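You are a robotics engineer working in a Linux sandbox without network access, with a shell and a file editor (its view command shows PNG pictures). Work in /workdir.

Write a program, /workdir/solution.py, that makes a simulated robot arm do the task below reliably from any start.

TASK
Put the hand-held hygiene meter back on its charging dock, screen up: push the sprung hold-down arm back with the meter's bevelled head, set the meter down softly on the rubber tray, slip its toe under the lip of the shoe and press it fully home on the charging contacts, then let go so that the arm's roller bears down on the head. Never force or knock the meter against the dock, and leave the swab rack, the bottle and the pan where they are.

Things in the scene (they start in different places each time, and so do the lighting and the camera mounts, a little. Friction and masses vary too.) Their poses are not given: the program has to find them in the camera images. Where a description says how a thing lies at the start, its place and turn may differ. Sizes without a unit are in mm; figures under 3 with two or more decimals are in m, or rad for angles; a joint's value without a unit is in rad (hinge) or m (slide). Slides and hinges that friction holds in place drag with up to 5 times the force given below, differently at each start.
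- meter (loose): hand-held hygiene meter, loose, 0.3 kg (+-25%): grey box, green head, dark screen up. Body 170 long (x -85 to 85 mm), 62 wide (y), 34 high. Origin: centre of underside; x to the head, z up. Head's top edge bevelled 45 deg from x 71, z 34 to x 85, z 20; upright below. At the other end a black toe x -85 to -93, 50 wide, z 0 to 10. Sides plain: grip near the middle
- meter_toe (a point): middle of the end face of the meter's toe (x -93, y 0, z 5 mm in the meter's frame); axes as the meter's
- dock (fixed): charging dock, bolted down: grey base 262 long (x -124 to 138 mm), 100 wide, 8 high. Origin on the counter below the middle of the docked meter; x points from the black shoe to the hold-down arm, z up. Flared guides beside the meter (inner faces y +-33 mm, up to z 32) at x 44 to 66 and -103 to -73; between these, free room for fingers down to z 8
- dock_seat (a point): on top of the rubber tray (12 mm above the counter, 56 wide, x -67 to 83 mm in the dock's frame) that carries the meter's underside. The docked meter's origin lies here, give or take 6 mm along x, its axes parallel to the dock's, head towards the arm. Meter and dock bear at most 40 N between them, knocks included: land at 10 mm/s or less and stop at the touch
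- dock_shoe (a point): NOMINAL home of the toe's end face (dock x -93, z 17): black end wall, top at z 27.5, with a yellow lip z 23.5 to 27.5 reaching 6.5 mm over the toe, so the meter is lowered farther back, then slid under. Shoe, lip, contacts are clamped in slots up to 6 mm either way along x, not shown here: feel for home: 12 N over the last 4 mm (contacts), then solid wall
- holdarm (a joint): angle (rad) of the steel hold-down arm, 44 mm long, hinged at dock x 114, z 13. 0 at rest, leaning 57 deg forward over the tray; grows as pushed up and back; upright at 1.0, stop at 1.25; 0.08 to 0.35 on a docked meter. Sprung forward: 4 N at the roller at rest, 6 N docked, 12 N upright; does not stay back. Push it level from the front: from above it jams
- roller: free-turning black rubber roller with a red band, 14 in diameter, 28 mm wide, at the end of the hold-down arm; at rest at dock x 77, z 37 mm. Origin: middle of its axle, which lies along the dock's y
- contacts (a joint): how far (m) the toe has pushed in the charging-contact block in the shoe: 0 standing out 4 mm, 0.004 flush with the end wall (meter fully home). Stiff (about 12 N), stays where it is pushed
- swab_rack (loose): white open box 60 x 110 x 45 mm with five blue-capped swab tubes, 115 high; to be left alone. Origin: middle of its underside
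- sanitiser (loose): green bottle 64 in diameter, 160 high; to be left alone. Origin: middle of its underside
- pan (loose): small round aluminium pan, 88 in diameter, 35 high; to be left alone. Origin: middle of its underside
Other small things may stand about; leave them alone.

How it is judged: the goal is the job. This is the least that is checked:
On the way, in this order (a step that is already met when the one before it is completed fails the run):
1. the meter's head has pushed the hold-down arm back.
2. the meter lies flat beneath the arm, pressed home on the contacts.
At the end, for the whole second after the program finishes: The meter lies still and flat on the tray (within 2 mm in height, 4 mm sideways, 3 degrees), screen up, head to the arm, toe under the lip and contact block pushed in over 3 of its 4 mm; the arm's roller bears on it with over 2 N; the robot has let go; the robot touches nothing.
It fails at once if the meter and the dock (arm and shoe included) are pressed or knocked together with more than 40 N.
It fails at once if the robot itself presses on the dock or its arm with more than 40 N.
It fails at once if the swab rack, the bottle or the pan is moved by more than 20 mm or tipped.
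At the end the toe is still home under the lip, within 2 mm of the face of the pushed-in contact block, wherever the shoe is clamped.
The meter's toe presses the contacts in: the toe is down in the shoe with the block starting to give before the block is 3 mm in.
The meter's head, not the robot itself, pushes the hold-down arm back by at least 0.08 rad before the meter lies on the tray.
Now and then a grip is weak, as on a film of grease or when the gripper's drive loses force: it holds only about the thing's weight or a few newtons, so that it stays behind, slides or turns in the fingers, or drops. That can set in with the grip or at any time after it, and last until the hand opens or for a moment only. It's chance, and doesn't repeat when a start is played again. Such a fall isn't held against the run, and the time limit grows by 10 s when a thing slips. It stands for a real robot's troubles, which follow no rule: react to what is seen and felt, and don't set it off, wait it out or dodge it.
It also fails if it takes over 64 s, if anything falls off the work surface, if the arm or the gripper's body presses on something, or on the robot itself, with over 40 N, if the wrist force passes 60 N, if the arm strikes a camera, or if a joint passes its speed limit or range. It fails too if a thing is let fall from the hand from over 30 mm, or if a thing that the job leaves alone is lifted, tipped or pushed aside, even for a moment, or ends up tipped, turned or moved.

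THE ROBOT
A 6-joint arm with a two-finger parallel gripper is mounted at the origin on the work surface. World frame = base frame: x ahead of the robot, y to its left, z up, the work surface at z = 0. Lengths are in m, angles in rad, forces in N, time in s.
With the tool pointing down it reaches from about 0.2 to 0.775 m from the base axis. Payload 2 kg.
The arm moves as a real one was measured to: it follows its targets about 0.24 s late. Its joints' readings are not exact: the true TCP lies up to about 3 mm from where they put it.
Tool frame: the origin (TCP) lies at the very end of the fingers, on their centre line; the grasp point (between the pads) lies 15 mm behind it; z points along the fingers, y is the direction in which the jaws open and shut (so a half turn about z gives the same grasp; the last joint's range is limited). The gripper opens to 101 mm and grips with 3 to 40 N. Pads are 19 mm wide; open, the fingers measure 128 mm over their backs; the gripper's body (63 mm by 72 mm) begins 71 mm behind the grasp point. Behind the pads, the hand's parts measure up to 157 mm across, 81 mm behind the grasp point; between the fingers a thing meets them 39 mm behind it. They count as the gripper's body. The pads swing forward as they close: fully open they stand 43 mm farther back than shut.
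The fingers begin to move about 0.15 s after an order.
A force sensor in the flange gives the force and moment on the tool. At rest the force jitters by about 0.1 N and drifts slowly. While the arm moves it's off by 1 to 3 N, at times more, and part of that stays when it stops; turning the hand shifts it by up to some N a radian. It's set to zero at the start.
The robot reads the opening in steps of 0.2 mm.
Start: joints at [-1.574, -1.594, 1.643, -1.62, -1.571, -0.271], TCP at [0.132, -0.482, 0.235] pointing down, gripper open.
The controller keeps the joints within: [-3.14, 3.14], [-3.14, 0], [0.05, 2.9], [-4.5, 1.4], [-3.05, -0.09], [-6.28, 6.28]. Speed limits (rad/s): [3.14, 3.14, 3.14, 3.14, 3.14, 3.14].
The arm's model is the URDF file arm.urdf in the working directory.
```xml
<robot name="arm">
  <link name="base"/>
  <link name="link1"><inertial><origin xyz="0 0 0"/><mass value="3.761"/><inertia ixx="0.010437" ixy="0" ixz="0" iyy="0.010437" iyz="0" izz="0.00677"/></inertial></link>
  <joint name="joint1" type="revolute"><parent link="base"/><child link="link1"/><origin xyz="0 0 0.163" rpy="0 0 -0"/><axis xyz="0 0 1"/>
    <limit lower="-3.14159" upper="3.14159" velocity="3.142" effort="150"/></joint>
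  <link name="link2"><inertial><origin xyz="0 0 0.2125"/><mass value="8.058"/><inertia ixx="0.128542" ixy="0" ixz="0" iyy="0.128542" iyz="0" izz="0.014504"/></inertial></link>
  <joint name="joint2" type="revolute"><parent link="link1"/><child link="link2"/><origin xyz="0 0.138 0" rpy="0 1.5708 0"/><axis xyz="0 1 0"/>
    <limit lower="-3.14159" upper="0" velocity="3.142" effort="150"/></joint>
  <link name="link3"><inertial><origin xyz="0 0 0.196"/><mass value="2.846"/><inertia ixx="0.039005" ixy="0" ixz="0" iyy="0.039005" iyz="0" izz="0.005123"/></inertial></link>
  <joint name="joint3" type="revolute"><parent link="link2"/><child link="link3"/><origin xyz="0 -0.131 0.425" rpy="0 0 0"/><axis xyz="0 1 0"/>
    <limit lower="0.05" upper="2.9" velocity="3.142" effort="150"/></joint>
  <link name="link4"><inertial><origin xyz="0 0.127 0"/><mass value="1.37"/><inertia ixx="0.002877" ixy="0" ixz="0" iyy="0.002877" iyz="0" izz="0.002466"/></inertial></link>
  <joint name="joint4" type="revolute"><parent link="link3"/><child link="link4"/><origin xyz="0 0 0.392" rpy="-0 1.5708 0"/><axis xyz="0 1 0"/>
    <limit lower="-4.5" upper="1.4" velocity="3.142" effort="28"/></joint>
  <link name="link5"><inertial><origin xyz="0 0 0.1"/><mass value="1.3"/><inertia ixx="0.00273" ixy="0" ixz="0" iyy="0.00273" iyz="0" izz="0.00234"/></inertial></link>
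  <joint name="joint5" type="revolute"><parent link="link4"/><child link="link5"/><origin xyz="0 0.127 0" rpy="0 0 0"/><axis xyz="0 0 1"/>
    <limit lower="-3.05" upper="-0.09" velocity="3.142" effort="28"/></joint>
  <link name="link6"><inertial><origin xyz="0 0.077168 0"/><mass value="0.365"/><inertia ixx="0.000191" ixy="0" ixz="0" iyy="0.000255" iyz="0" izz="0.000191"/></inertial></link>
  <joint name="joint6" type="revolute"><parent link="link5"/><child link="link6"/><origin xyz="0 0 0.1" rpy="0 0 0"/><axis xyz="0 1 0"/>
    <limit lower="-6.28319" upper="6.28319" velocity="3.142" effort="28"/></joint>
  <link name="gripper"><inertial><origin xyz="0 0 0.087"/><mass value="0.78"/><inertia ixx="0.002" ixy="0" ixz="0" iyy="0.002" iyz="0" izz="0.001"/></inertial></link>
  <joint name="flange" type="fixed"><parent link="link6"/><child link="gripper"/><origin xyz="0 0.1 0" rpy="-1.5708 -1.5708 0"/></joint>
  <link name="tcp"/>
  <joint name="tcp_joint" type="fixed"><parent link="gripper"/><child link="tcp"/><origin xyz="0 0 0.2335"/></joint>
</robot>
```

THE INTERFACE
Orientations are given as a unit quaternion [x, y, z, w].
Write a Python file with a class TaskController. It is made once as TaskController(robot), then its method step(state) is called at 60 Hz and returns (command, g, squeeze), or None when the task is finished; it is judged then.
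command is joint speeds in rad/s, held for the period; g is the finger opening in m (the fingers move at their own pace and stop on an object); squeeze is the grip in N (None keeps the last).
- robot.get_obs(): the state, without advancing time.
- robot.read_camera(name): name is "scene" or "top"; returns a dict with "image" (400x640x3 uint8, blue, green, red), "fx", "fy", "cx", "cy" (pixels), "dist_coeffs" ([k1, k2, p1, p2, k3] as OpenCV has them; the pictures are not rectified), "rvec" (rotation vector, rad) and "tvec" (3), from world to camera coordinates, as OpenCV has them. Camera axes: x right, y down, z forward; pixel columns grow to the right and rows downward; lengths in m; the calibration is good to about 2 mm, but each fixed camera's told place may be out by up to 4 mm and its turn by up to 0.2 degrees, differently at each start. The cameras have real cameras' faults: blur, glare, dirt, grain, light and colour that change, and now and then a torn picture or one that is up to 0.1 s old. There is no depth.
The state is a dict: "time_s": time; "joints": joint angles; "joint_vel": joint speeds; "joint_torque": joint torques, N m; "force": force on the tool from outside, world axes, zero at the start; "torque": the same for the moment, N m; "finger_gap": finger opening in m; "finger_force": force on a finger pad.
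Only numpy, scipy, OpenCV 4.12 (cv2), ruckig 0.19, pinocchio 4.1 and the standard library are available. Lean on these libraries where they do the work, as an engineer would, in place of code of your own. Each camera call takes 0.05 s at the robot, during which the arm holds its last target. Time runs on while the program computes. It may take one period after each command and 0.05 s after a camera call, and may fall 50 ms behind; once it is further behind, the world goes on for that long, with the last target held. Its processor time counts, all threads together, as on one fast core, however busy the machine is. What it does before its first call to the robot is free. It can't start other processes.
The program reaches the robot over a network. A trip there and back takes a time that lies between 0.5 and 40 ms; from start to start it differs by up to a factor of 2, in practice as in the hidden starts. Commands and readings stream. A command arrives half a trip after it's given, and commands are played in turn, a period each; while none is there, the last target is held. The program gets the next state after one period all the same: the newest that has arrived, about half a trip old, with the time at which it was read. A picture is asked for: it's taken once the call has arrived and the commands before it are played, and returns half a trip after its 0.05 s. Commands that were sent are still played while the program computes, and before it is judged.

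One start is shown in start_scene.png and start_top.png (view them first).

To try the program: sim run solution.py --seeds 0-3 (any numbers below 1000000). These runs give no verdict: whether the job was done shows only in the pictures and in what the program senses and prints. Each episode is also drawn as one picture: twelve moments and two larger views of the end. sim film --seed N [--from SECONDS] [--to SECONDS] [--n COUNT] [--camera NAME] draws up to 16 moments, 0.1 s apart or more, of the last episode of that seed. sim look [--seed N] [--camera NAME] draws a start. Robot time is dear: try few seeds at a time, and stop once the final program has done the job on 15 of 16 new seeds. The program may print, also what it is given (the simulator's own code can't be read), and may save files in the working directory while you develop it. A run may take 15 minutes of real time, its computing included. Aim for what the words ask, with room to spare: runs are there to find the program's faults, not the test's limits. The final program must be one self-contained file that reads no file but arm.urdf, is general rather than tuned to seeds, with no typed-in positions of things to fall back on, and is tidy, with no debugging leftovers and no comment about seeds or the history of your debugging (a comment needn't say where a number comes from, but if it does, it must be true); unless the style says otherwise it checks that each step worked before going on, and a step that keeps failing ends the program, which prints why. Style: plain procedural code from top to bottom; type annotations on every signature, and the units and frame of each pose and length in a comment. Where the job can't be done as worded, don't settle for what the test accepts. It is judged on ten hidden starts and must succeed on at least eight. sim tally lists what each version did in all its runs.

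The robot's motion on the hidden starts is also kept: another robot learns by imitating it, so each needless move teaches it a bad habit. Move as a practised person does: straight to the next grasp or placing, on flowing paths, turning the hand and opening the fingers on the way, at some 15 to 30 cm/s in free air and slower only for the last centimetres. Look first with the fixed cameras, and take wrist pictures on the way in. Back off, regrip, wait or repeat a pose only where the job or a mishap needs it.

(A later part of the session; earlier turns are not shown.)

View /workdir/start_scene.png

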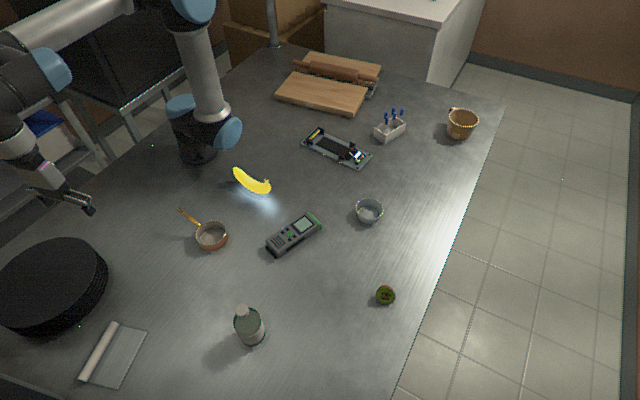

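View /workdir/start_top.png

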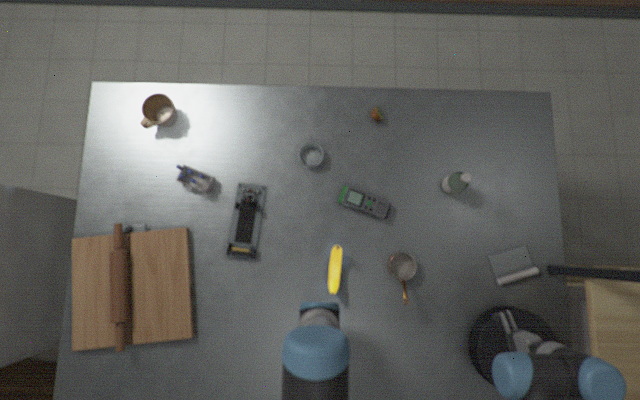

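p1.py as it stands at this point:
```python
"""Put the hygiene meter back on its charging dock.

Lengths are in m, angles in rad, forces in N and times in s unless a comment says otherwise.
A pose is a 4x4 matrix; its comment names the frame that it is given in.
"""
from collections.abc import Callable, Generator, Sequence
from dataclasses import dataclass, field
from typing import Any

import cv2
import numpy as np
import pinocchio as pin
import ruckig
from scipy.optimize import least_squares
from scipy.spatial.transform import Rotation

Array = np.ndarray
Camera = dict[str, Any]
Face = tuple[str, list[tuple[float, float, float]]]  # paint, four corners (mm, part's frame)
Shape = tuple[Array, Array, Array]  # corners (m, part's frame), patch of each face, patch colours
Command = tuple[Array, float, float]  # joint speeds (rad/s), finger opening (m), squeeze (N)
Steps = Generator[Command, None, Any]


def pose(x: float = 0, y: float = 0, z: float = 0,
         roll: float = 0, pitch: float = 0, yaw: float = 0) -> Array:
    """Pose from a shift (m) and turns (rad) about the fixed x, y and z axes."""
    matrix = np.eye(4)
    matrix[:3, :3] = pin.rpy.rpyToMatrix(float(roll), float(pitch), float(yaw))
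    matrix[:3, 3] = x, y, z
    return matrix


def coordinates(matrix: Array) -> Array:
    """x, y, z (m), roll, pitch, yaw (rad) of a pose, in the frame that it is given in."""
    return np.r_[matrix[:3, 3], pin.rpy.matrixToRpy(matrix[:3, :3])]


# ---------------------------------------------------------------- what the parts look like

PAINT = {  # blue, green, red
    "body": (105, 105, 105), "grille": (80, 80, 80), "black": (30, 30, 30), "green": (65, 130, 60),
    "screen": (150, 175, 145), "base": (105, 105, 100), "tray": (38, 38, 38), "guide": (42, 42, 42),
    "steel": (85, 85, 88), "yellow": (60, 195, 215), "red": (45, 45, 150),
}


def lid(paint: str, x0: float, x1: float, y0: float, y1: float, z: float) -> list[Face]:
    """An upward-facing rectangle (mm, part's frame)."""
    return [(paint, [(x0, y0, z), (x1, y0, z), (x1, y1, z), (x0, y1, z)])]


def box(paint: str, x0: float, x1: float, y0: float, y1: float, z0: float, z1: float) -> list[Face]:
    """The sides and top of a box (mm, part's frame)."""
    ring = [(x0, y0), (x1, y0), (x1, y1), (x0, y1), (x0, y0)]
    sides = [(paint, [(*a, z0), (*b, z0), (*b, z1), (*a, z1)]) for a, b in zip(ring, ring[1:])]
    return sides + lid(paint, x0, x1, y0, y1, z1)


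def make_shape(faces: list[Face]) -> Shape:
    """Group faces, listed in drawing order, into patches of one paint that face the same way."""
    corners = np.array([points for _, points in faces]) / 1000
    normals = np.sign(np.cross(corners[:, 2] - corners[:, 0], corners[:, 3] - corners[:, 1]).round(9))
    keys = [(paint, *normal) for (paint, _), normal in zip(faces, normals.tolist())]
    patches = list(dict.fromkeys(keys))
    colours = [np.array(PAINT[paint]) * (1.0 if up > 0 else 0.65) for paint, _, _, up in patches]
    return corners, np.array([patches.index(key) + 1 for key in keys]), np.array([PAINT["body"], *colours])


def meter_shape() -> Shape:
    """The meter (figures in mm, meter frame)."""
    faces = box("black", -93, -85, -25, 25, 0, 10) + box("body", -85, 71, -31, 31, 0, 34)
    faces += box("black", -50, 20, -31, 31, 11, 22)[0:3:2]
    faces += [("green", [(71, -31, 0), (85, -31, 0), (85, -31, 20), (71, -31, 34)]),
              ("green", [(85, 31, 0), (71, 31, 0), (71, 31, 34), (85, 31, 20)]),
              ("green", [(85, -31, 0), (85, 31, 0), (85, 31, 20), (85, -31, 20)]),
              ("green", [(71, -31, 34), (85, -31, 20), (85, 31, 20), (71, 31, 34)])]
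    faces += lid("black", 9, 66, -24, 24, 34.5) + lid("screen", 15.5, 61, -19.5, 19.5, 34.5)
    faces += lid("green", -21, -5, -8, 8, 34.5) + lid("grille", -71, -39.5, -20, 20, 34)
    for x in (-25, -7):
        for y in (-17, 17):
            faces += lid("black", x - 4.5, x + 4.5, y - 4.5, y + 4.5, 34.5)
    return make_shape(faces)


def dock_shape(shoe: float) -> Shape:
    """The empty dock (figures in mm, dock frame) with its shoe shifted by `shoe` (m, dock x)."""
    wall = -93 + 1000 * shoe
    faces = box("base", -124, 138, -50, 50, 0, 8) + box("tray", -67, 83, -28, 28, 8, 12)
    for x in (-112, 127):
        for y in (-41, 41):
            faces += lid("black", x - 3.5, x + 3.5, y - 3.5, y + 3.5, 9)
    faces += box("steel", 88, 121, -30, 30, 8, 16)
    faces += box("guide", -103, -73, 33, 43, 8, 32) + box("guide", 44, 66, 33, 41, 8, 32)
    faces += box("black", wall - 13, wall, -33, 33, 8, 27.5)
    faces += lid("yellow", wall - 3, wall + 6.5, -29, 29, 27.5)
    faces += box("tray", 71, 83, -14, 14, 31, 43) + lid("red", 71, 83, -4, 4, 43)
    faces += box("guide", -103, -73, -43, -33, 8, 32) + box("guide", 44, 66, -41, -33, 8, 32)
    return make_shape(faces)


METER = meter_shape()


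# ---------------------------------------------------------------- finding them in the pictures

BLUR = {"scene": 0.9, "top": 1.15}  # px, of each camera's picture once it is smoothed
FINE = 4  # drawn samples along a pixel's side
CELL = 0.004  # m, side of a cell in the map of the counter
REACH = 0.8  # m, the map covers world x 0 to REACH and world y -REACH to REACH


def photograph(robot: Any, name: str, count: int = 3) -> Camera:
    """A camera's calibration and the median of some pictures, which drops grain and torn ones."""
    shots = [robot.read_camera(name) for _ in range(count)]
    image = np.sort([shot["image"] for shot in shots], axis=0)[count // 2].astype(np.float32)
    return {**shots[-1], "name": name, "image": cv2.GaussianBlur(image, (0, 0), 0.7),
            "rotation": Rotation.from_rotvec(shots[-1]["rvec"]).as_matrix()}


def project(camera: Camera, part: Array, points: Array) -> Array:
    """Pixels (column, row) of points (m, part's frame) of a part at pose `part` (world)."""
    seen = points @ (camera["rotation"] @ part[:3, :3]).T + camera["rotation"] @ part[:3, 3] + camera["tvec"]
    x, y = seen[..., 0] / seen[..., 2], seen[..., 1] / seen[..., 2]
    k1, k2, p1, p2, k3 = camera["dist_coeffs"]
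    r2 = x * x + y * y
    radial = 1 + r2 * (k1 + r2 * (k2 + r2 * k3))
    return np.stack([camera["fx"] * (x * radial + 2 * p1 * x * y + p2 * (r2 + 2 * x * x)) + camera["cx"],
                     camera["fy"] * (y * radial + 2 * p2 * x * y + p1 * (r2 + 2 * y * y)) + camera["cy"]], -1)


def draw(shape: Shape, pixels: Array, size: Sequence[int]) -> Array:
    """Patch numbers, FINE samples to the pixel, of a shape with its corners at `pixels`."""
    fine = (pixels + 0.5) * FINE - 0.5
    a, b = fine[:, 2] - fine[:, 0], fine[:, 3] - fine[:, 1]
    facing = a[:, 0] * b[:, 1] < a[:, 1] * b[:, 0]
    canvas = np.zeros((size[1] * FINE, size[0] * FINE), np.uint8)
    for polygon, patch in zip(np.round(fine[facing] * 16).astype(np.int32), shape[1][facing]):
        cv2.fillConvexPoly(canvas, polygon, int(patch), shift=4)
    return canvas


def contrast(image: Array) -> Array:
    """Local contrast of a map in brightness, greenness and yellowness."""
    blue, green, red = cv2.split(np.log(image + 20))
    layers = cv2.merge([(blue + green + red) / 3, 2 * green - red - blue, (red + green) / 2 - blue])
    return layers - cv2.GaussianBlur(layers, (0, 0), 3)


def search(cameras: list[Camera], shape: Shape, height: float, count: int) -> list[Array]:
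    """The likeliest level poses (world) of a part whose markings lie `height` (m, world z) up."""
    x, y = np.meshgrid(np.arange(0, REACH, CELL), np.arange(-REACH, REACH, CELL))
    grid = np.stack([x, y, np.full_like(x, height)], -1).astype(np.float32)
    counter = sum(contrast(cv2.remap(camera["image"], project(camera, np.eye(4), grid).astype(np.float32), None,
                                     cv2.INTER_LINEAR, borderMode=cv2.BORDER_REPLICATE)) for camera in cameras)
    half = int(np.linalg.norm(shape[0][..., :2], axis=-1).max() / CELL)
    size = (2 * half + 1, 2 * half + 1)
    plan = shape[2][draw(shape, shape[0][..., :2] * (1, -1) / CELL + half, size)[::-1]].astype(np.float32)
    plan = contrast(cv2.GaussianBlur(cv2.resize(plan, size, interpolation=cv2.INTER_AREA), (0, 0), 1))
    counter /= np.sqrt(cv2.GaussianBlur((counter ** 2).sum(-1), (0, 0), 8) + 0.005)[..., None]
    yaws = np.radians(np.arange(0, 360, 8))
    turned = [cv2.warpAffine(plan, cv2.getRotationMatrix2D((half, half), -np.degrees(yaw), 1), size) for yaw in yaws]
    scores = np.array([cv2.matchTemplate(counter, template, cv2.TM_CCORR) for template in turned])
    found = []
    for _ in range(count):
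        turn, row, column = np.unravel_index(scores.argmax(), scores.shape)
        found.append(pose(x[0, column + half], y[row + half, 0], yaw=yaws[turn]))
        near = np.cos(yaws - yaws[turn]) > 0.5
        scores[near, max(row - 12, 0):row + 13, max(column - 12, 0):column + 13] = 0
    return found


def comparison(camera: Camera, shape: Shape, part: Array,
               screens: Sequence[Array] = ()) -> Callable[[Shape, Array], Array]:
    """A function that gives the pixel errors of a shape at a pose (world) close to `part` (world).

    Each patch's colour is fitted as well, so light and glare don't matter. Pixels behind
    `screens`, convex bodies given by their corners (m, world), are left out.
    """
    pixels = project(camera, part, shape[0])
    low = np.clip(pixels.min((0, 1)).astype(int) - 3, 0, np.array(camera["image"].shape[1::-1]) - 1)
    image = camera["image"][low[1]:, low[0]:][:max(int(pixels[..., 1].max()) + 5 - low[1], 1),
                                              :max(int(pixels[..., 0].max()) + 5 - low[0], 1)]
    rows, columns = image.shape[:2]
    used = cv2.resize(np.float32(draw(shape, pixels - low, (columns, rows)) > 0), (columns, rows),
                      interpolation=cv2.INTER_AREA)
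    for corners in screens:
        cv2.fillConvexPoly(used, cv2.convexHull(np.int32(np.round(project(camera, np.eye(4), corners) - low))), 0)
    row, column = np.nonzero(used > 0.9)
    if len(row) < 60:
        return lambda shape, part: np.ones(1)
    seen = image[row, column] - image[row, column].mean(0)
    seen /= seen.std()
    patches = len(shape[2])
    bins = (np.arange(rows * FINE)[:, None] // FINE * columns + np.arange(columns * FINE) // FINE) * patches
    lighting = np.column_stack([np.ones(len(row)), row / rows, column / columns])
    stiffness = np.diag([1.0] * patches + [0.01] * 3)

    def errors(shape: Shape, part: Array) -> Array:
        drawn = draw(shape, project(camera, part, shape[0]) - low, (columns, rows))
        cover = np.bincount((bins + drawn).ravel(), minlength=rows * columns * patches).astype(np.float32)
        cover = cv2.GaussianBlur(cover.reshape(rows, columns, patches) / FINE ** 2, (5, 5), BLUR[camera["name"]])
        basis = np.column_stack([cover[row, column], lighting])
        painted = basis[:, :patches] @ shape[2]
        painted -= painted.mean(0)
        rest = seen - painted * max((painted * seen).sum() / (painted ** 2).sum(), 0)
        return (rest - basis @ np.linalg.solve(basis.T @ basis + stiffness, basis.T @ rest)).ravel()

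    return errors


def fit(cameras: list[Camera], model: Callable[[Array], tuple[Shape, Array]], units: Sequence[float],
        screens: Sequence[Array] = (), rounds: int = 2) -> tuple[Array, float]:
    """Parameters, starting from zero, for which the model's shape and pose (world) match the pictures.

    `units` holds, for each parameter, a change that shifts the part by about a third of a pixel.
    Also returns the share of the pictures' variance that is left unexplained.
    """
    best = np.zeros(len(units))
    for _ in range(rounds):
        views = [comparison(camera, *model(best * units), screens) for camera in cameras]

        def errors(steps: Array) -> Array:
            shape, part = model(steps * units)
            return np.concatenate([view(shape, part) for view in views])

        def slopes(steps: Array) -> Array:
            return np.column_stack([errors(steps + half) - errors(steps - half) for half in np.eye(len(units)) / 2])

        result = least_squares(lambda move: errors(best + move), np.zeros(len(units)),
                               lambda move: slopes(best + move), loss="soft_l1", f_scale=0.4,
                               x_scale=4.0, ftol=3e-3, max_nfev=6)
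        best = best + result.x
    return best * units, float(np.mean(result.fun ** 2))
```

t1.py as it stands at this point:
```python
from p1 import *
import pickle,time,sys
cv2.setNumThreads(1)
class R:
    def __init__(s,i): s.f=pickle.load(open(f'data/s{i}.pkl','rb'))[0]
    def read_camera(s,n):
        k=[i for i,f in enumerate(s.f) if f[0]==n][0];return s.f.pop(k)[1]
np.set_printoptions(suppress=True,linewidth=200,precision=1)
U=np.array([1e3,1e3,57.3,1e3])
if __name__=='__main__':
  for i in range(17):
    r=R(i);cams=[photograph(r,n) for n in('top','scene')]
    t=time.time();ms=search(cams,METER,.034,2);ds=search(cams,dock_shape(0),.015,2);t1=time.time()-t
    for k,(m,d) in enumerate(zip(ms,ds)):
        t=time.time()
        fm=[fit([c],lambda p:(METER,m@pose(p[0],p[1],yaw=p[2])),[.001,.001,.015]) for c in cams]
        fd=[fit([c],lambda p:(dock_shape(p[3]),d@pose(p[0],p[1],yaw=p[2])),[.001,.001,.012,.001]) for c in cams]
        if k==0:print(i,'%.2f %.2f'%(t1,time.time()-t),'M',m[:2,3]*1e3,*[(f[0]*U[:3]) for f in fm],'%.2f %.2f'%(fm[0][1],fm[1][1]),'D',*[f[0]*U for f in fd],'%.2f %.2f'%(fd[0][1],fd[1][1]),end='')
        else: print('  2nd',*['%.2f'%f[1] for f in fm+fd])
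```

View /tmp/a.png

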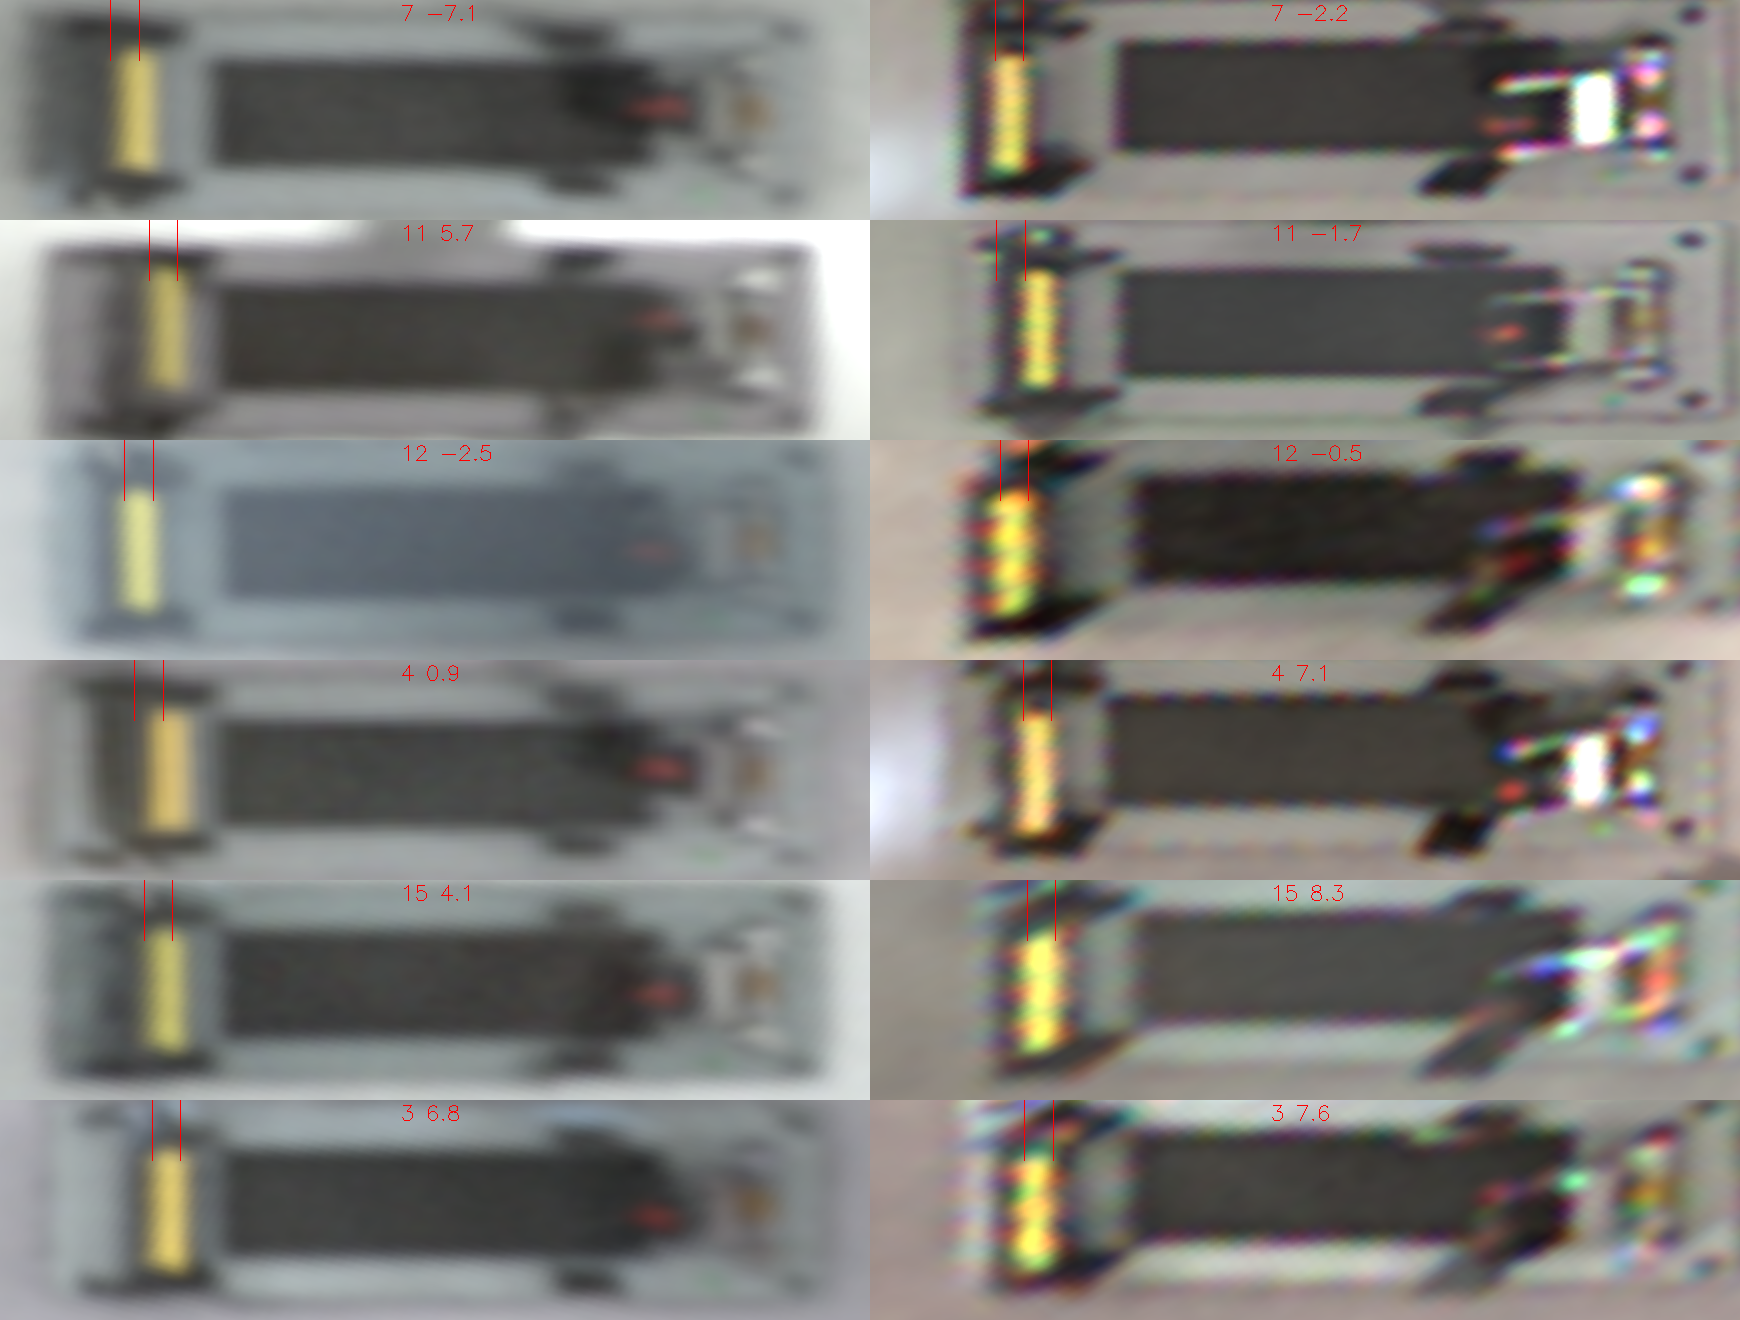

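```bash
cd /workdir; python - <<'E'
s=open('p1.py').read()
a=s.index('def search(');b=s.index('def comparison(')
s=s[:a]+'''def unwarp(camera: Camera, part: Array, x: Array, y: Array, z: float) -> Array:
    """The picture on a grid x, y at height z (m, frame of `part`, a pose in the world)."""
    grid = np.stack(np.broadcast_arrays(x[None, :], y[:, None], z), -1)
    return cv2.remap(camera["image"], project(camera, part, grid).astype(np.float32), None,
                     cv2.INTER_LINEAR, borderMode=cv2.BORDER_REPLICATE)


def stencils(shape: Shape) -> Array:
    """Spectra of a shape's contrast, as seen from above at each of YAWS, about the map's first cell."""
    half = int(np.linalg.norm(shape[0][..., :2], axis=-1).max() / CELL)
    size = (2 * half + 1, 2 * half + 1)
    plan = shape[2][draw(shape, shape[0][..., :2] * (1, -1) / CELL + half, size)[::-1]].astype(np.float32)
    plan = contrast(cv2.GaussianBlur(cv2.resize(plan, size, interpolation=cv2.INTER_AREA), (0, 0), 1))
    turned = [cv2.warpAffine(plan, cv2.getRotationMatrix2D((half, half), -np.degrees(yaw), 1),
                             (len(MAP_X), len(MAP_Y))) for yaw in YAWS]
    return fft.rfft2(np.roll(turned, (-half, -half), (1, 2)).transpose(3, 0, 1, 2)).conj()


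def search(cameras: list[Camera], spectra: Array, height: float) -> Iterator[Array]:
    """Level poses (world), likeliest first, of a part with its markings at `height` (m, world z)."""
    counter = sum(contrast(unwarp(camera, np.eye(4), MAP_X, MAP_Y, height)) for camera in cameras)
    counter /= np.sqrt(cv2.GaussianBlur((counter ** 2).sum(-1), (0, 0), 8) + 0.005)[..., None]
    scores = fft.irfft2(sum(a * b for a, b in zip(spectra, fft.rfft2(counter.transpose(2, 0, 1)))))
    for _ in range(4):
        turn, row, column = np.unravel_index(scores.argmax(), scores.shape)
        yield pose(MAP_X[column], MAP_Y[row], yaw=YAWS[turn])
        alike = np.cos(YAWS - YAWS[turn]) > 0.5
        scores[alike, max(row - 12, 0):row + 13, max(column - 12, 0):column + 13] = 0


'''+s[b:]
s=s.replace('''REACH = 0.8  # m, the map covers world x 0 to REACH and world y -REACH to REACH
''','''MAP_X = 0.1 + CELL * np.arange(192)  # m, world: the counter in front of the robot
MAP_Y = CELL * np.arange(-160, 160)  # m, world
YAWS = np.radians(np.arange(0, 360, 8))  # rad, world
''').replace('Generator, Sequence','Generator, Iterator, Sequence').replace('from scipy.optimize','from scipy import fft\nfrom scipy.optimize')
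s=s.replace('''    seen = image[row, column] - image[row, column].mean(0)
    seen /= seen.std()
''','''    lighting = np.column_stack([np.ones(len(row)), row / rows, column / columns])
    seen = image[row, column] - lighting @ np.linalg.lstsq(lighting, image[row, column])[0]
    seen /= seen.std() + 1e-3
''').replace('''* patches
    lighting = np.column_stack([np.ones(len(row)), row / rows, column / columns])
''','* patches\n').replace('[1.0] * patches','[2.0] * patches')
s+='''

def shoe_shift(camera: Camera, dock: Array) -> float:
    """How far (m, dock x) the shoe is clamped from its nominal place, going by its yellow lip."""
    x = np.arange(-0.112, -0.070, 0.0005)
    blue, green, red = unwarp(camera, dock, x, np.linspace(-0.02, 0.02, 15), 0.027).mean(0).T
    yellow = (red + green) / 2 - blue
    weight = np.maximum(yellow - (yellow.max() + np.median(yellow)) / 2, 0) + 1e-9
    return float(np.average(x, weights=weight) - LIP_MIDDLE)
LIP_MIDDLE=-.0912
'''
open('p1.py','w').write(s)
s=open('t1.py').read();s=s[:s.index("if __name__")]+'''
SM,SD=stencils(METER),stencils(dock_shape(0))
def fm(c,m):
    p,s=fit([c],lambda p:(METER,m@pose(p[0],p[1],yaw=p[2])),[.001,.001,.015]);return m@pose(p[0],p[1],yaw=p[2]),s
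def fd(c,d):
    for _ in range(2):
        sh=dock_shape(shoe_shift(c,d));p,s=fit([c],lambda p:(sh,d@pose(p[0],p[1],yaw=p[2])),[.001,.001,.012],rounds=1);d=d@pose(p[0],p[1],yaw=p[2])
    return d,s,shoe_shift(c,d)
df=lambda a,b:(coordinates(np.linalg.inv(a)@b)[[0,1,5]]*U[:3])
wd=lambda a,b:np.r_[(b-a)[:2,3]*1e3,df(a,b)[2]]
if __name__=='__main__':
  rng=np.random.default_rng(0)
  for i in range(17):
    r=R(i);cams=[photograph(r,n) for n in('top','scene')]
    t=time.time();ms=search(cams,SM,.034);ds=search(cams,SD,.015);m=next(ms);d=next(ds);t1=time.time()-t;t=time.time()
    M=[fm(c,m) for c in cams];D=[fd(c,d) for c in cams];t2=time.time()-t
    j=lambda:pose(*rng.normal(0,.003,2),yaw=rng.normal(0,.04))
    rep=np.array([[df(a[0],f(c,a[0]@j())[0]) for _ in range(3)] for f,A in((fm,M),(fd,D)) for c,a in zip(cams,A)])
    m=next(ms);d=next(ds)
    print(i,'%.2f %.2f'%(t1,t2),wd(M[0][0],M[1][0]),wd(D[0][0],D[1][0]),'s %.1f %.1f'%(D[0][2]*1e3,D[1][2]*1e3),*['%.2f'%f[1] for f in M+D],'| 2nd',*['%.2f'%f(c,q)[1] for f,q in((fm,m),(fd,d)) for c in cams],*abs(rep).max(1))
'''
open('t1.py','w').write(s)
E
export OMP_NUM_THREADS=1 OPENBLAS_NUM_THREADS=1; python t1.py
```

```text
0 0.12 0.52 [-6.5  2.1  0.8] [-5.1 -1.  -0.9] s -4.0 -10.3 0.07 0.24 0.18 0.28 | 2nd 0.29 0.54 0.39 0.33 [0.1 0.2 0.8] [0.2 0.8 0.5] [1.3 0.5 0.9] [5.2 2.3 0.3]
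1 0.11 0.45 [ 4.  -7.6 -1.5] [ 8.1 -6.5 -0. ] s 1.0 -2.7 0.06 0.18 0.06 0.21 | 2nd 0.16 0.16 0.67 0.48 [0.4 0.4 0.5] [0.1 0.1 0.1] [1.5 0.2 0.3] [0.3 0.3 0.4]
2 0.20 0.67 [-6.8  2.2 -0.1] [-4.   1.5  0.6] s 1.0 -0.9 0.06 0.23 0.07 0.19 | 2nd 0.40 0.24 0.31 0.41 [0.2 0.1 0.2] [0.3 0.3 0.1] [1.  0.1 0.3] [3.  0.4 0.2]
3 0.12 0.40 [-1.4  3.7 -0. ] [2.  2.6 0.8] s 9.3 3.2 0.10 0.08 0.09 0.20 | 2nd 0.07 0.67 0.26 0.34 [0.2 0.2 0.6] [0.1 0.2 0.3] [1.9 0.1 0.1] [2.1 0.5 0.4]
4 0.13 0.39 [-0.1  0.9 -0. ] [2.3 1.7 0.6] s 7.8 5.5 0.16 0.14 0.08 0.25 | 2nd 0.10 0.35 0.57 0.56 [0.7 0.6 0.2] [0.2 0.1 0.6] [1.1 0.1 0.3] [1.1 0.2 0.2]
5 0.13 0.41 [ 1.6 -3.3 -0.6] [ 2.7 -3.   0.4] s 0.5 -1.1 0.08 0.26 0.07 0.23 | 2nd 0.20 0.59 0.53 0.49 [0.3 0.3 0.1] [0.8 0.2 0.3] [1.5 0.1 0.1] [2.1 0.3 0.2]
6 0.22 0.83 [ 1.   3.2 -0.9] [2.1 2.8 0.5] s -1.4 -1.6 0.13 0.16 0.13 0.20 | 2nd 0.17 0.48 0.45 0.50 [0.1 0.1 0.2] [0.1 0.  0.1] [2.7 0.1 0.1] [2.1 1.4 0.3]
7 0.16 0.56 [1.1 2.  0.5] [3.4 1.2 0.5] s 2.7 -0.8 0.10 0.13 0.17 0.30 | 2nd 0.43 0.36 0.62 0.55 [0.1 0.2 0.6] [0.5 0.5 0.6] [3.6 0.2 0.2] [2.5 0.3 0. ]
8 0.14 0.53 [ 3.9 -1.  -0.4] [ 4.6 -4.8  0.7] s -1.2 0.2 0.15 0.10 0.08 0.25 | 2nd 0.46 0.53 0.56 0.50 [0.1 0.2 0.6] [0.2 0.2 0.7] [1.4 0.2 0.3] [2.9 0.6 0.5]
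9 0.24 0.81 [-6.8  5.9  0.4] [-6.6  3.   0.4] s 3.8 3.4 0.12 0.23 0.06 0.30 | 2nd 0.50 0.24 0.52 0.40 [0.1 0.1 0.1] [1.2 0.3 0.2] [1.9 0.1 0.1] [0.3 0.2 0.2]
10 0.11 0.51 [ 4.2  2.2 -0.7] [3.7 2.5 0.5] s 4.7 2.6 0.12 0.39 0.12 0.26 | 2nd 0.07 0.63 0.44 0.29 [0.7 0.8 1.5] [2.4 0.3 0.4] [2.6 0.2 0.3] [1.7 1.5 0.5]
11 0.12 0.50 [ 2.7 -8.2  0.2] [ 4.6 -5.5  0.1] s 7.0 7.0 0.15 0.14 0.09 0.13 | 2nd 0.47 0.47 0.24 0.35 [0.2 0.2 0.3] [0.6 0.4 0.2] [0.8 0.2 0.1] [1.1 0.1 0.1]
12 0.22 0.64 [ 0.5 -1.5  1.1] [ 1.5 -4.6  0.3] s 1.8 0.4 0.10 0.14 0.11 0.18 | 2nd 0.40 0.58 0.25 0.33 [0.  0.6 1.1] [0.1 0.1 0.1] [2.3 0.1 0.3] [3.2 0.3 0.4]
13 0.12 0.46 [-3.4 -2.4 -0. ] [-1.1 -2.2  0.1] s 4.2 2.4 0.14 0.25 0.07 0.17 | 2nd 0.31 0.39 0.31 0.36 [0.3 0.1 0.1] [0.6 0.3 0.2] [0.5 0.  0.1] [2.1 0.3 0.1]
14 0.14 0.45 [ 0.4  1.2 -0. ] [ 2.2  0.2 -0.1] s 6.4 4.9 0.13 0.21 0.09 0.13 | 2nd 0.12 0.33 0.30 0.36 [0.3 0.1 0.2] [0.1 0.1 0.2] [1.5 0.2 0.1] [0.7 0.2 0.1]
15 0.13 0.58 [ 3.  -0.5 -0.8] [ 2.5 -2.6  0.1] s 7.9 7.6 0.18 0.06 0.08 0.18 | 2nd 0.20 0.59 0.26 0.40 [0.2 0.1 0.1] [0.  0.  0.2] [0.9 0.1 0.1] [2.  0.1 0.1]
16 0.16 0.64 [4.1 3.7 0.6] [4.  5.5 0.4] s -1.0 0.6 0.12 0.14 0.07 0.17 | 2nd 0.28 0.37 0.63 0.51 [0.2 0.2 0.4] [0.1 0.1 0.2] [1.4 0.1 0.1] [6.  0.6 0.4]
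```

```bash
cd /workdir; sed -i 's/sh=dock_shape(shoe_shift(c,d));p,s=fit(\[c\],lambda p:(sh,/sh=shoe_shift(c,d);p,s=fit([c],lambda p:(dock_shape(sh-p[0]),/' t1.py; OMP_NUM_THREADS=1 python t1.py
cat > p2.py <<'E'


# ---------------------------------------------------------------- moving the arm

PERIOD = 1 / 60


@dataclass
class Rig:
    """The robot, its latest state and the targets last given to it."""
    robot: Any
    model: pin.Model
    data: pin.Data
    state: dict[str, Any] = field(default_factory=dict)
    joints: Array = field(default_factory=lambda: np.zeros(6))  # rad, target
    gap: float = 0.1  # m, ordered finger opening
    squeeze: float = 40.0  # N


def tool_pose(rig: Rig, joints: Array) -> Array:
    """Pose of the TCP (world) at these joint angles."""
    pin.framesForwardKinematics(rig.model, rig.data, joints)
    return rig.data.oMf[rig.model.getFrameId("tcp")].homogeneous


def drive(rig: Rig, tool: Array) -> Command:
    """The command that takes the TCP's target to the nearby pose `tool` (world) in one period."""
    joints = rig.joints
    for _ in range(2):
        error = pin.log6(np.linalg.inv(tool_pose(rig, joints)) @ tool).vector
        jacobian = pin.computeFrameJacobian(rig.model, rig.data, joints, rig.model.getFrameId("tcp"))
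        joints = joints + np.linalg.solve(jacobian, error)
    speeds = (joints - rig.joints) / PERIOD
    speeds /= max(1.0, np.abs(speeds).max() / 2.5)
    rig.joints = rig.joints + speeds * PERIOD
    return speeds, rig.gap, rig.squeeze


def wait(rig: Rig, seconds: float) -> Steps:
    """Hold the arm's target."""
    for _ in range(round(seconds / PERIOD)):
        yield np.zeros(6), rig.gap, rig.squeeze


def profile(distance: float, speed: float, acceleration: float) -> Array:
    """Share of a rest-to-rest, jerk-limited move that is done after each period."""
    request = ruckig.InputParameter(1)
    request.target_position = [abs(distance) + 1e-6]
    request.max_velocity, request.max_acceleration, request.max_jerk = [speed], [acceleration], [6 * acceleration]
    trajectory = ruckig.Trajectory(1)
    ruckig.Ruckig(1).calculate(request, trajectory)
    times = np.arange(1, np.ceil(trajectory.duration / PERIOD) + 1) * PERIOD
    return np.array([trajectory.at_time(time)[0][0] for time in times]) / request.target_position[0]
E
cat > dev.py <<'E'

import pickle
class TaskController:
    def __init__(s,robot):
        m=pin.buildModelFromUrdf('arm.urdf');s.rig=Rig(robot,m,m.createData());s.g=None;s.log=[]
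    def step(s,st):
        s.rig.state=st
        if s.g is None: s.rig.joints=np.array(st['joints']);s.g=job(s.rig)
        c=next(s.g,None)
        s.log.append(np.r_[st['time_s'],tool_pose(s.rig,s.rig.joints)[:3,3],tool_pose(s.rig,st['joints'])[:3,3],st['force'],st['finger_gap'],st['finger_force']])
        if c is None: np.save('/workdir/data/probe.npy',s.log)
        return c
def go(rig,d,v,a=.8):
    T=tool_pose(rig,rig.joints)
    for u in profile(np.linalg.norm(d),v,a): yield drive(rig,pose(*(np.array(d)*u))@T)
def job(rig):
    rig.gap=.062
    print(tool_pose(rig,rig.joints).round(3))
    yield from go(rig,[.32,.49,0],.3);yield from go(rig,[0,0,-.22],.3);yield from wait(rig,.6)
    for gap in(.062,.08):
        rig.gap=gap;yield from wait(rig,.6)
        f0=rig.state['force'][2]
        while rig.state['force'][2]-f0<3 and tool_pose(rig,rig.joints)[2,3]>-.03: yield drive(rig,pose(z=-.006*PERIOD)@tool_pose(rig,rig.joints))
        yield from wait(rig,.8)
        yield from go(rig,[0,0,.005],.05)
    yield from wait(rig,.5)
E
cat p1.py p2.py dev.py > probe.py; sim run probe.py --seeds 1; python -c "
import numpy as np;np.set_printoptions(suppress=True,linewidth=200,precision=2,threshold=99999)
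L=np.load('data/probe.npy');L[:,1:7]*=1e3;L[:,10]*=1e3;print(L[:270:8]);print(L[270:][L[270:,9]>1.5][::3]);print(L[270::25])"
```

```text
0 0.13 0.64 [-6.5  2.1  0.8] [-9.9  4.3 -1.8] s -4.6 -4.5 0.07 0.24 0.18 0.26 | 2nd 0.29 0.54 0.40 0.33 [0.1 0.2 0.8] [0.2 0.8 0.5] [0.3 0.3 0.6] [0.6 0.9 0.3]
1 0.13 0.50 [ 4.  -7.6 -1.5] [ 6.1 -7.2  0.2] s -1.2 -2.9 0.06 0.18 0.06 0.21 | 2nd 0.16 0.16 0.60 0.47 [0.4 0.4 0.5] [0.1 0.1 0.1] [0.5 0.2 0.3] [0.3 0.4 0.3]
2 0.17 0.69 [-6.8  2.2 -0.1] [-6.5  2.1  0.6] s 0.8 1.6 0.06 0.23 0.07 0.18 | 2nd 0.40 0.24 0.30 0.40 [0.2 0.1 0.2] [0.3 0.3 0.1] [0.1 0.3 0.3] [0.3 0.2 0.2]
3 0.13 0.54 [-1.4  3.7 -0. ] [-2.4  4.1  0.7] s 7.4 6.0 0.10 0.08 0.09 0.19 | 2nd 0.07 0.67 0.25 0.34 [0.2 0.2 0.6] [0.1 0.2 0.3] [0.5 0.1 0.2] [0.6 0.8 0.4]
4 0.17 0.55 [-0.1  0.9 -0. ] [0.7 1.8 0.9] s 6.9 6.2 0.16 0.14 0.09 0.25 | 2nd 0.10 0.35 0.53 0.55 [0.7 0.6 0.2] [0.2 0.1 0.6] [0.3 0.2 0.4] [0.2 0.2 0.2]
5 0.13 0.63 [ 1.6 -3.3 -0.6] [ 1.2 -2.9  0.4] s -1.4 -1.6 0.08 0.26 0.06 0.24 | 2nd 0.20 0.59 0.53 0.46 [0.3 0.3 0.1] [0.8 0.2 0.3] [0.1 0.1 0.1] [0.6 0.2 0.4]
6 0.14 0.59 [ 1.   3.2 -0.9] [ 0.7  1.7 -0.1] s -4.1 -3.0 0.13 0.16 0.12 0.22 | 2nd 0.17 0.48 0.45 0.44 [0.1 0.1 0.2] [0.1 0.  0.1] [0.1 0.2 0.1] [1.  2.  0.7]
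7 0.11 0.45 [1.1 2.  0.5] [-1.2  2.3  0.2] s -3.5 -2.2 0.10 0.13 0.13 0.30 | 2nd 0.43 0.36 0.63 0.53 [0.1 0.2 0.6] [0.5 0.5 0.6] [0.7 0.2 0.2] [0.4 0.2 0.1]
8 0.11 0.59 [ 3.9 -1.  -0.4] [ 6.7 -4.9  0.6] s -3.0 -3.5 0.15 0.10 0.07 0.19 | 2nd 0.46 0.53 0.53 0.48 [0.1 0.2 0.6] [0.2 0.2 0.7] [0.2 0.1 0.1] [0.1 0.2 0.1]
9 0.12 0.64 [-6.8  5.9  0.4] [-7.1  2.9  0.3] s 3.7 3.9 0.12 0.23 0.06 0.30 | 2nd 0.50 0.24 0.51 0.39 [0.1 0.1 0.1] [1.2 0.3 0.2] [0.1 0.  0.2] [0.5 0.2 0.1]
10 0.11 0.75 [ 4.2  2.2 -0.7] [1.6 3.8 0.4] s 4.8 5.0 0.12 0.39 0.12 0.26 | 2nd 0.07 0.63 0.44 0.17 [0.7 0.8 1.5] [2.4 0.3 0.4] [0.5 0.1 0.2] [0.9 0.6 0.4]
11 0.24 0.77 [ 2.7 -8.2  0.2] [ 4.2 -5.4  0.1] s 6.9 7.2 0.15 0.14 0.09 0.13 | 2nd 0.47 0.47 0.24 0.35 [0.2 0.2 0.3] [0.6 0.4 0.2] [0.2 0.2 0.3] [0.1 0.  0.1]
12 0.19 0.74 [ 0.5 -1.5  1.1] [ 0.2 -3.8 -0.2] s -2.3 -2.1 0.10 0.14 0.07 0.18 | 2nd 0.40 0.58 0.25 0.32 [0.  0.6 1.1] [0.1 0.1 0.1] [0.6 0.4 0.3] [0.4 0.4 0.3]
13 0.23 0.96 [-3.4 -2.4 -0. ] [-3.6 -1.5  0.2] s 3.8 4.5 0.14 0.25 0.07 0.17 | 2nd 0.31 0.39 0.30 0.38 [0.3 0.1 0.1] [0.6 0.3 0.2] [0.2 0.1 0.1] [0.5 0.4 0.3]
14 0.18 0.55 [ 0.4  1.2 -0. ] [ 0.2 -0.6 -0.3] s 5.0 5.7 0.13 0.21 0.09 0.13 | 2nd 0.12 0.33 0.31 0.36 [0.3 0.1 0.2] [0.1 0.1 0.2] [0.3 0.2 0.2] [0.1 0.1 0.1]
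15 0.24 0.88 [ 3.  -0.5 -0.8] [ 0.9 -1.8  0.4] s 6.3 7.7 0.18 0.06 0.08 0.18 | 2nd 0.20 0.59 0.26 0.39 [0.2 0.1 0.1] [0.  0.  0.2] [0.4 0.1 0.2] [0.5 0.2 0.3]
16 0.15 0.83 [4.1 3.7 0.6] [4.8 5.1 0.6] s -1.5 -0.8 0.12 0.14 0.07 0.18 | 2nd 0.28 0.37 0.59 0.50 [0.2 0.2 0.4] [0.1 0.1 0.2] [0.6 0.1 0.3] [0.5 0.4 0.1]
seed 1: ran (16.53 s)
  peaks (forces smoothed over 0.04 s; joint_speed as a share of its limit): {'wrist_N': 39.98, 'joint_speed': 0.26}
  printed:
    [[ 0.265 -0.964 -0.     0.132]
     [-0.964 -0.265  0.    -0.482]
     [-0.     0.    -1.     0.235]
     [ 0.     0.     0.     1.   ]]
seed 1 drawn, picture: /workdir/pics/film_18_1.png
1 run
[[   0.    132.31 -482.17  234.99  132.31 -482.17  234.99    0.      0.      0.    100.86    0.  ]
 [   0.13  133.78 -479.91  234.99  132.33 -482.15  234.99   -0.11    0.01   -0.07  100.86    0.  ]
 [   0.27  141.56 -468.    234.99  133.01 -481.09  234.97   -0.31    0.2    -0.27   93.05    0.  ]
 [   0.4   157.08 -444.23  234.99  137.06 -474.92  234.91   -0.19   -0.53    0.61   78.49    0.  ]
 [   0.53  178.1  -412.05  234.99  147.17 -459.87  235.     -1.61    0.07    0.55   62.25    0.  ]
 [   0.67  199.97 -378.56  234.99  163.61 -435.62  235.26   -0.56    0.01   -1.04   62.03    0.  ]
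 [   0.8   221.84 -345.07  234.99  183.7  -405.8   235.47   -0.45   -0.79   -0.03   62.03    0.  ]
 [   0.93  243.72 -311.58  234.99  205.13 -373.65  235.51   -1.2     0.16   -0.66   62.03    0.  ]
 [   1.07  265.59 -278.08  234.99  226.97 -340.67  235.46   -0.78   -0.28   -0.18   62.03    0.  ]
 [   1.2   287.46 -244.59  234.99  248.89 -307.41  235.35   -0.12    0.08   -0.23   62.03    0.  ]
 [   1.33  309.33 -211.1   234.99  270.79 -274.08  235.23    0.82   -0.46    0.88   62.03    0.  ]
 [   1.47  331.2  -177.61  234.99  292.68 -240.78  235.18    0.65    0.65   -0.84   62.03    0.  ]
 [   1.6   353.07 -144.12  234.99  314.49 -207.44  235.08   -0.55    1.15   -1.06   62.03    0.  ]
 [   1.73  374.94 -110.63  234.99  336.24 -174.13  235.05   -0.3     0.85   -0.23   62.03    0.  ]
 [   1.87  396.82  -77.14  234.99  357.99 -140.84  235.1    -0.17    0.37    2.29   62.03    0.  ]
 [   2.    418.56  -43.84  234.99  379.72 -107.55  235.18    0.14    0.23   -0.15   62.03    0.  ]
 [   2.13  437.12  -15.43  234.99  401.36  -74.35  235.28   -1.39    1.62   -0.43   62.03    0.  ]
 [   2.27  448.34    1.76  234.99  421.43  -43.14  235.34    1.01    0.36    0.56   62.03    0.  ]
 [   2.4   452.12    7.54  234.99  436.88  -18.3   235.26    0.78    0.46    0.76   62.03    0.  ]
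 [   2.53  452.31    7.83  234.89  446.04   -2.99  235.09   -0.15    1.21   -0.07   62.03    0.  ]
 [   2.67  452.31    7.83  230.06  450.06    3.93  234.92   -0.02    0.26    0.31   62.03    0.  ]
 [   2.8   452.31    7.83  212.29  451.61    6.48  232.69   -0.2     0.72    0.58   62.03    0.  ]
 [   2.93  452.31    7.83  180.62  452.38    7.29  223.04   -0.62    0.43    1.82   62.03    0.  ]
 [   3.07  452.31    7.83  141.24  453.01    7.46  201.93   -0.66    0.5     1.2    62.03    0.  ]
 [   3.2   452.31    7.83  101.24  453.67    7.39  170.48    1.4     0.46    0.14   62.03    0.  ]
 [   3.33  452.31    7.83   62.51  454.18    7.28  133.52   -0.99    0.57   -0.67   62.03    0.  ]
 [   3.47  452.31    7.83   33.28  454.38    7.23   95.08    0.49    0.52    0.33   62.03    0.  ]
 [   3.6   452.31    7.83   18.16  453.97    7.34   60.67    0.5    -0.08   -1.57   62.03    0.  ]
 [   3.73  452.31    7.83   15.    453.2     7.55   36.06    0.62    0.83   -0.94   62.03    0.  ]
 [   3.87  452.31    7.83   14.99  452.6     7.74   22.99   -0.23    0.56   -0.4    62.03    0.  ]
 [   4.    452.31    7.83   14.99  452.44    7.78   17.84   -0.13    0.68   -0.04   62.03    0.  ]
 [   4.13  452.31    7.83   14.99  452.33    7.83   15.93    0.24    0.63   -0.26   62.03    0.  ]
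 [   4.27  452.31    7.83   14.99  452.32    7.83   15.31    0.06    0.57    0.01   62.03    0.  ]
 [   4.4   452.31    7.83   14.99  452.31    7.83   15.09   -0.22    0.64   -0.     62.03    0.  ]]
[[  9.52 452.31   7.83 -12.21 452.32   7.83 -10.82  -0.96   0.72   4.75  62.03   2.14]
 [  9.57 452.31   7.83 -12.21 452.41   7.82 -10.94  -6.51   1.4   14.41  62.03   6.85]
 [  9.62 452.31   7.83 -12.21 452.46   7.82 -11.01 -10.18   2.35  20.96  62.03  10.05]
 [  9.67 452.31   7.83 -12.21 452.5    7.82 -11.07 -12.62   2.55  25.37  62.03  12.32]
 [  9.72 452.31   7.83 -12.21 452.53   7.81 -11.1  -14.33   2.72  28.66  62.03  13.88]
 [  9.77 452.31   7.83 -12.21 452.55   7.82 -11.13 -15.66   2.89  30.98  62.03  14.95]
 [  9.82 452.31   7.83 -12.21 452.55   7.82 -11.15 -16.75   3.07  32.29  62.03  15.67]
 [  9.87 452.31   7.83 -12.21 452.57   7.81 -11.16 -17.33   2.89  33.14  62.03  16.16]
 [  9.92 452.31   7.83 -12.21 452.58   7.81 -11.17 -17.9    2.92  33.77  62.03  16.48]
 [  9.97 452.31   7.83 -12.21 452.59   7.82 -11.16 -18.1    3.06  34.19  62.03  16.7 ]
 [ 10.02 452.31   7.83 -12.21 452.6    7.81 -11.16 -18.26   3.3   34.36  62.03  16.84]
 [ 10.07 452.31   7.83 -12.21 452.59   7.82 -11.18 -18.36   3.31  34.54  62.03  16.93]
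 [ 10.12 452.31   7.83 -12.21 452.6    7.81 -11.17 -18.46   3.1   34.59  62.03  17.  ]
 [ 10.17 452.31   7.83 -12.21 452.6    7.8  -11.17 -18.5    3.19  35.18  62.03  17.04]
 [ 10.22 452.31   7.83 -12.21 452.6    7.81 -11.18 -18.29   3.24  34.69  62.03  17.07]
 [ 10.27 452.31   7.83 -12.21 452.6    7.81 -11.18 -18.39   3.24  34.83  62.03  17.09]
 [ 10.32 452.31   7.83 -12.21 452.6    7.81 -11.18 -18.5    3.08  35.12  62.03  17.09]
 [ 10.37 452.31   7.83 -11.97 452.6    7.81 -11.18 -18.66   3.15  34.93  62.03  17.11]
 [ 10.42 452.31   7.83 -11.02 452.6    7.81 -11.18 -18.28   3.39  34.78  62.03  17.01]
 [ 10.47 452.31   7.83  -9.53 452.58   7.81 -11.15 -17.26   2.96  32.48  62.03  15.86]
 [ 10.52 452.31   7.83  -8.12 452.48   7.82 -11.07 -13.26   2.2   24.19  62.03  11.6 ]
 [ 10.57 452.31   7.83  -7.35 452.38   7.83 -10.87  -5.21   1.19   7.92  62.03   3.76]
 [ 12.7  452.31   7.83 -16.01 452.3    7.83 -14.52  -0.16   0.7    1.56  79.97   0.  ]
 [ 13.62 452.31   7.83 -21.31 452.36   7.82 -19.95  -4.46   1.07   9.7   79.97   4.58]
 [ 13.67 452.31   7.83 -21.31 452.41   7.82 -20.06  -8.46   1.66  17.48  79.97   8.33]
 [ 13.72 452.31   7.83 -21.31 452.46   7.8  -20.14 -12.51   1.89  22.81  80.18  11.15]
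 [ 13.77 452.31   7.83 -21.31 452.49   7.8  -20.19 -14.36   2.47  26.66  80.18  13.12]
 [ 13.82 452.31   7.83 -21.31 452.51   7.8  -20.23 -16.     2.59  29.28  80.18  14.48]
 [ 13.87 452.31   7.83 -21.31 452.53   7.8  -20.25 -17.04   2.96  31.13  80.18  15.4 ]
 [ 13.92 452.31   7.83 -21.31 452.55   7.79 -20.27 -18.13   3.01  32.48  80.18  16.02]
 [ 13.97 452.31   7.83 -21.31 452.55   7.79 -20.29 -18.83   2.77  32.97  80.18  16.43]
 [ 14.02 452.31   7.83 -21.31 452.56   7.79 -20.29 -18.95   2.87  33.54  80.18  16.71]
 [ 14.07 452.31   7.83 -21.31 452.56   7.79 -20.3  -19.3    2.85  34.36  80.18  16.9 ]
 [ 14.12 452.31   7.83 -21.31 452.56   7.79 -20.3  -19.32   2.83  34.3   80.18  17.02]
 [ 14.17 452.31   7.83 -21.31 452.56   7.79 -20.31 -19.34   2.83  34.59  80.18  17.1 ]
 [ 14.22 452.31   7.83 -21.31 452.56   7.78 -20.31 -19.45   2.91  34.36  80.18  17.15]
 [ 14.27 452.31   7.83 -21.31 452.57   7.8  -20.31 -19.52   2.92  34.65  80.18  17.19]
 [ 14.32 452.31   7.83 -21.31 452.57   7.79 -20.31 -19.81   2.83  34.68  80.18  17.21]
 [ 14.37 452.31   7.83 -21.31 452.56   7.79 -20.31 -19.7    3.01  34.69  80.18  17.23]
 [ 14.42 452.31   7.83 -21.28 452.57   7.79 -20.31 -19.82   2.98  34.61  80.18  17.24]
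 [ 14.47 452.31   7.83 -20.85 452.56   7.79 -20.31 -19.78   3.05  34.71  80.18  17.24]
 [ 14.52 452.31   7.83 -19.65 452.56   7.79 -20.3  -19.46   3.04  34.31  80.18  16.98]
 [ 14.57 452.31   7.83 -18.12 452.52   7.79 -20.26 -17.69   2.58  30.38  80.18  15.01]
 [ 14.62 452.31   7.83 -16.87 452.42   7.81 -20.15 -11.83   2.07  19.2   80.18   9.56]
 [ 14.67 452.31   7.83 -16.36 452.32   7.82 -19.89  -2.01   0.92   3.1   79.97   1.4 ]]
[[  4.5  452.31   7.83  14.99 452.3    7.83  15.03  -0.05   0.74   0.16  62.03   0.  ]
 [  4.92 452.31   7.83  14.99 452.31   7.84  15.    -0.     0.64  -0.33  62.03   0.  ]
 [  5.33 452.31   7.83  12.79 452.32   7.83  14.16  -0.27   1.15   0.18  62.03   0.  ]
 [  5.75 452.31   7.83  10.29 452.31   7.83  11.77  -0.1    0.73   0.67  62.03   0.  ]
 [  6.17 452.31   7.83   7.79 452.32   7.83   9.28  -0.54   0.17   0.42  62.03   0.  ]
 [  6.58 452.31   7.83   5.29 452.31   7.84   6.77  -0.01   0.66   0.41  62.03   0.  ]
 [  7.   452.31   7.83   2.79 452.3    7.84   4.27   0.84   0.84   0.65  62.03   0.  ]
 [  7.42 452.31   7.83   0.29 452.31   7.83   1.77  -0.24   0.02   0.57  62.03   0.  ]
 [  7.83 452.31   7.83  -2.21 452.31   7.83  -0.73   0.18   0.37   0.95  62.03   0.  ]
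 [  8.25 452.31   7.83  -4.71 452.31   7.83  -3.23   0.25   0.5    0.83  62.03   0.  ]
 [  8.67 452.31   7.83  -7.21 452.31   7.83  -5.73  -0.32   0.53   0.86  62.03   0.  ]
 [  9.08 452.31   7.83  -9.71 452.31   7.83  -8.23   0.24   0.23   0.48  62.03   0.  ]
 [  9.5  452.31   7.83 -12.21 452.31   7.84 -10.73   0.31   0.37   0.47  62.03   0.  ]
 [  9.92 452.31   7.83 -12.21 452.58   7.81 -11.17 -17.9    2.92  33.77  62.03  16.48]
 [ 10.33 452.31   7.83 -12.18 452.6    7.81 -11.18 -18.54   3.23  34.9   62.03  17.1 ]
 [ 10.75 452.31   7.83  -7.21 452.34   7.82  -8.78   0.54   0.38   0.03  62.03   0.  ]
 [ 11.17 452.31   7.83  -7.21 452.31   7.83  -7.27   1.11   0.29  -0.21  79.97   0.  ]
 [ 11.58 452.31   7.83  -9.31 452.31   7.83  -7.96   1.2    0.35  -0.07  79.97   0.  ]
 [ 12.   452.31   7.83 -11.81 452.31   7.83 -10.33   0.81  -0.56  -0.31  79.97   0.  ]
 [ 12.42 452.31   7.83 -14.31 452.31   7.83 -12.82   0.17  -0.28   0.87  79.97   0.  ]
 [ 12.83 452.31   7.83 -16.81 452.31   7.83 -15.32   0.     0.44   0.87  79.97   0.  ]
 [ 13.25 452.31   7.83 -19.31 452.31   7.83 -17.82   0.32   0.65   0.96  79.97   0.  ]
 [ 13.67 452.31   7.83 -21.31 452.41   7.82 -20.06  -8.46   1.66  17.48  79.97   8.33]
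 [ 14.08 452.31   7.83 -21.31 452.56   7.79 -20.3  -19.26   3.08  34.38  80.18  16.94]
 [ 14.5  452.31   7.83 -20.12 452.56   7.79 -20.31 -19.65   3.19  34.5   80.18  17.14]
 [ 14.92 452.31   7.83 -16.31 452.34   7.83 -17.16  -0.04   1.22  -0.05  79.97   0.  ]]
```

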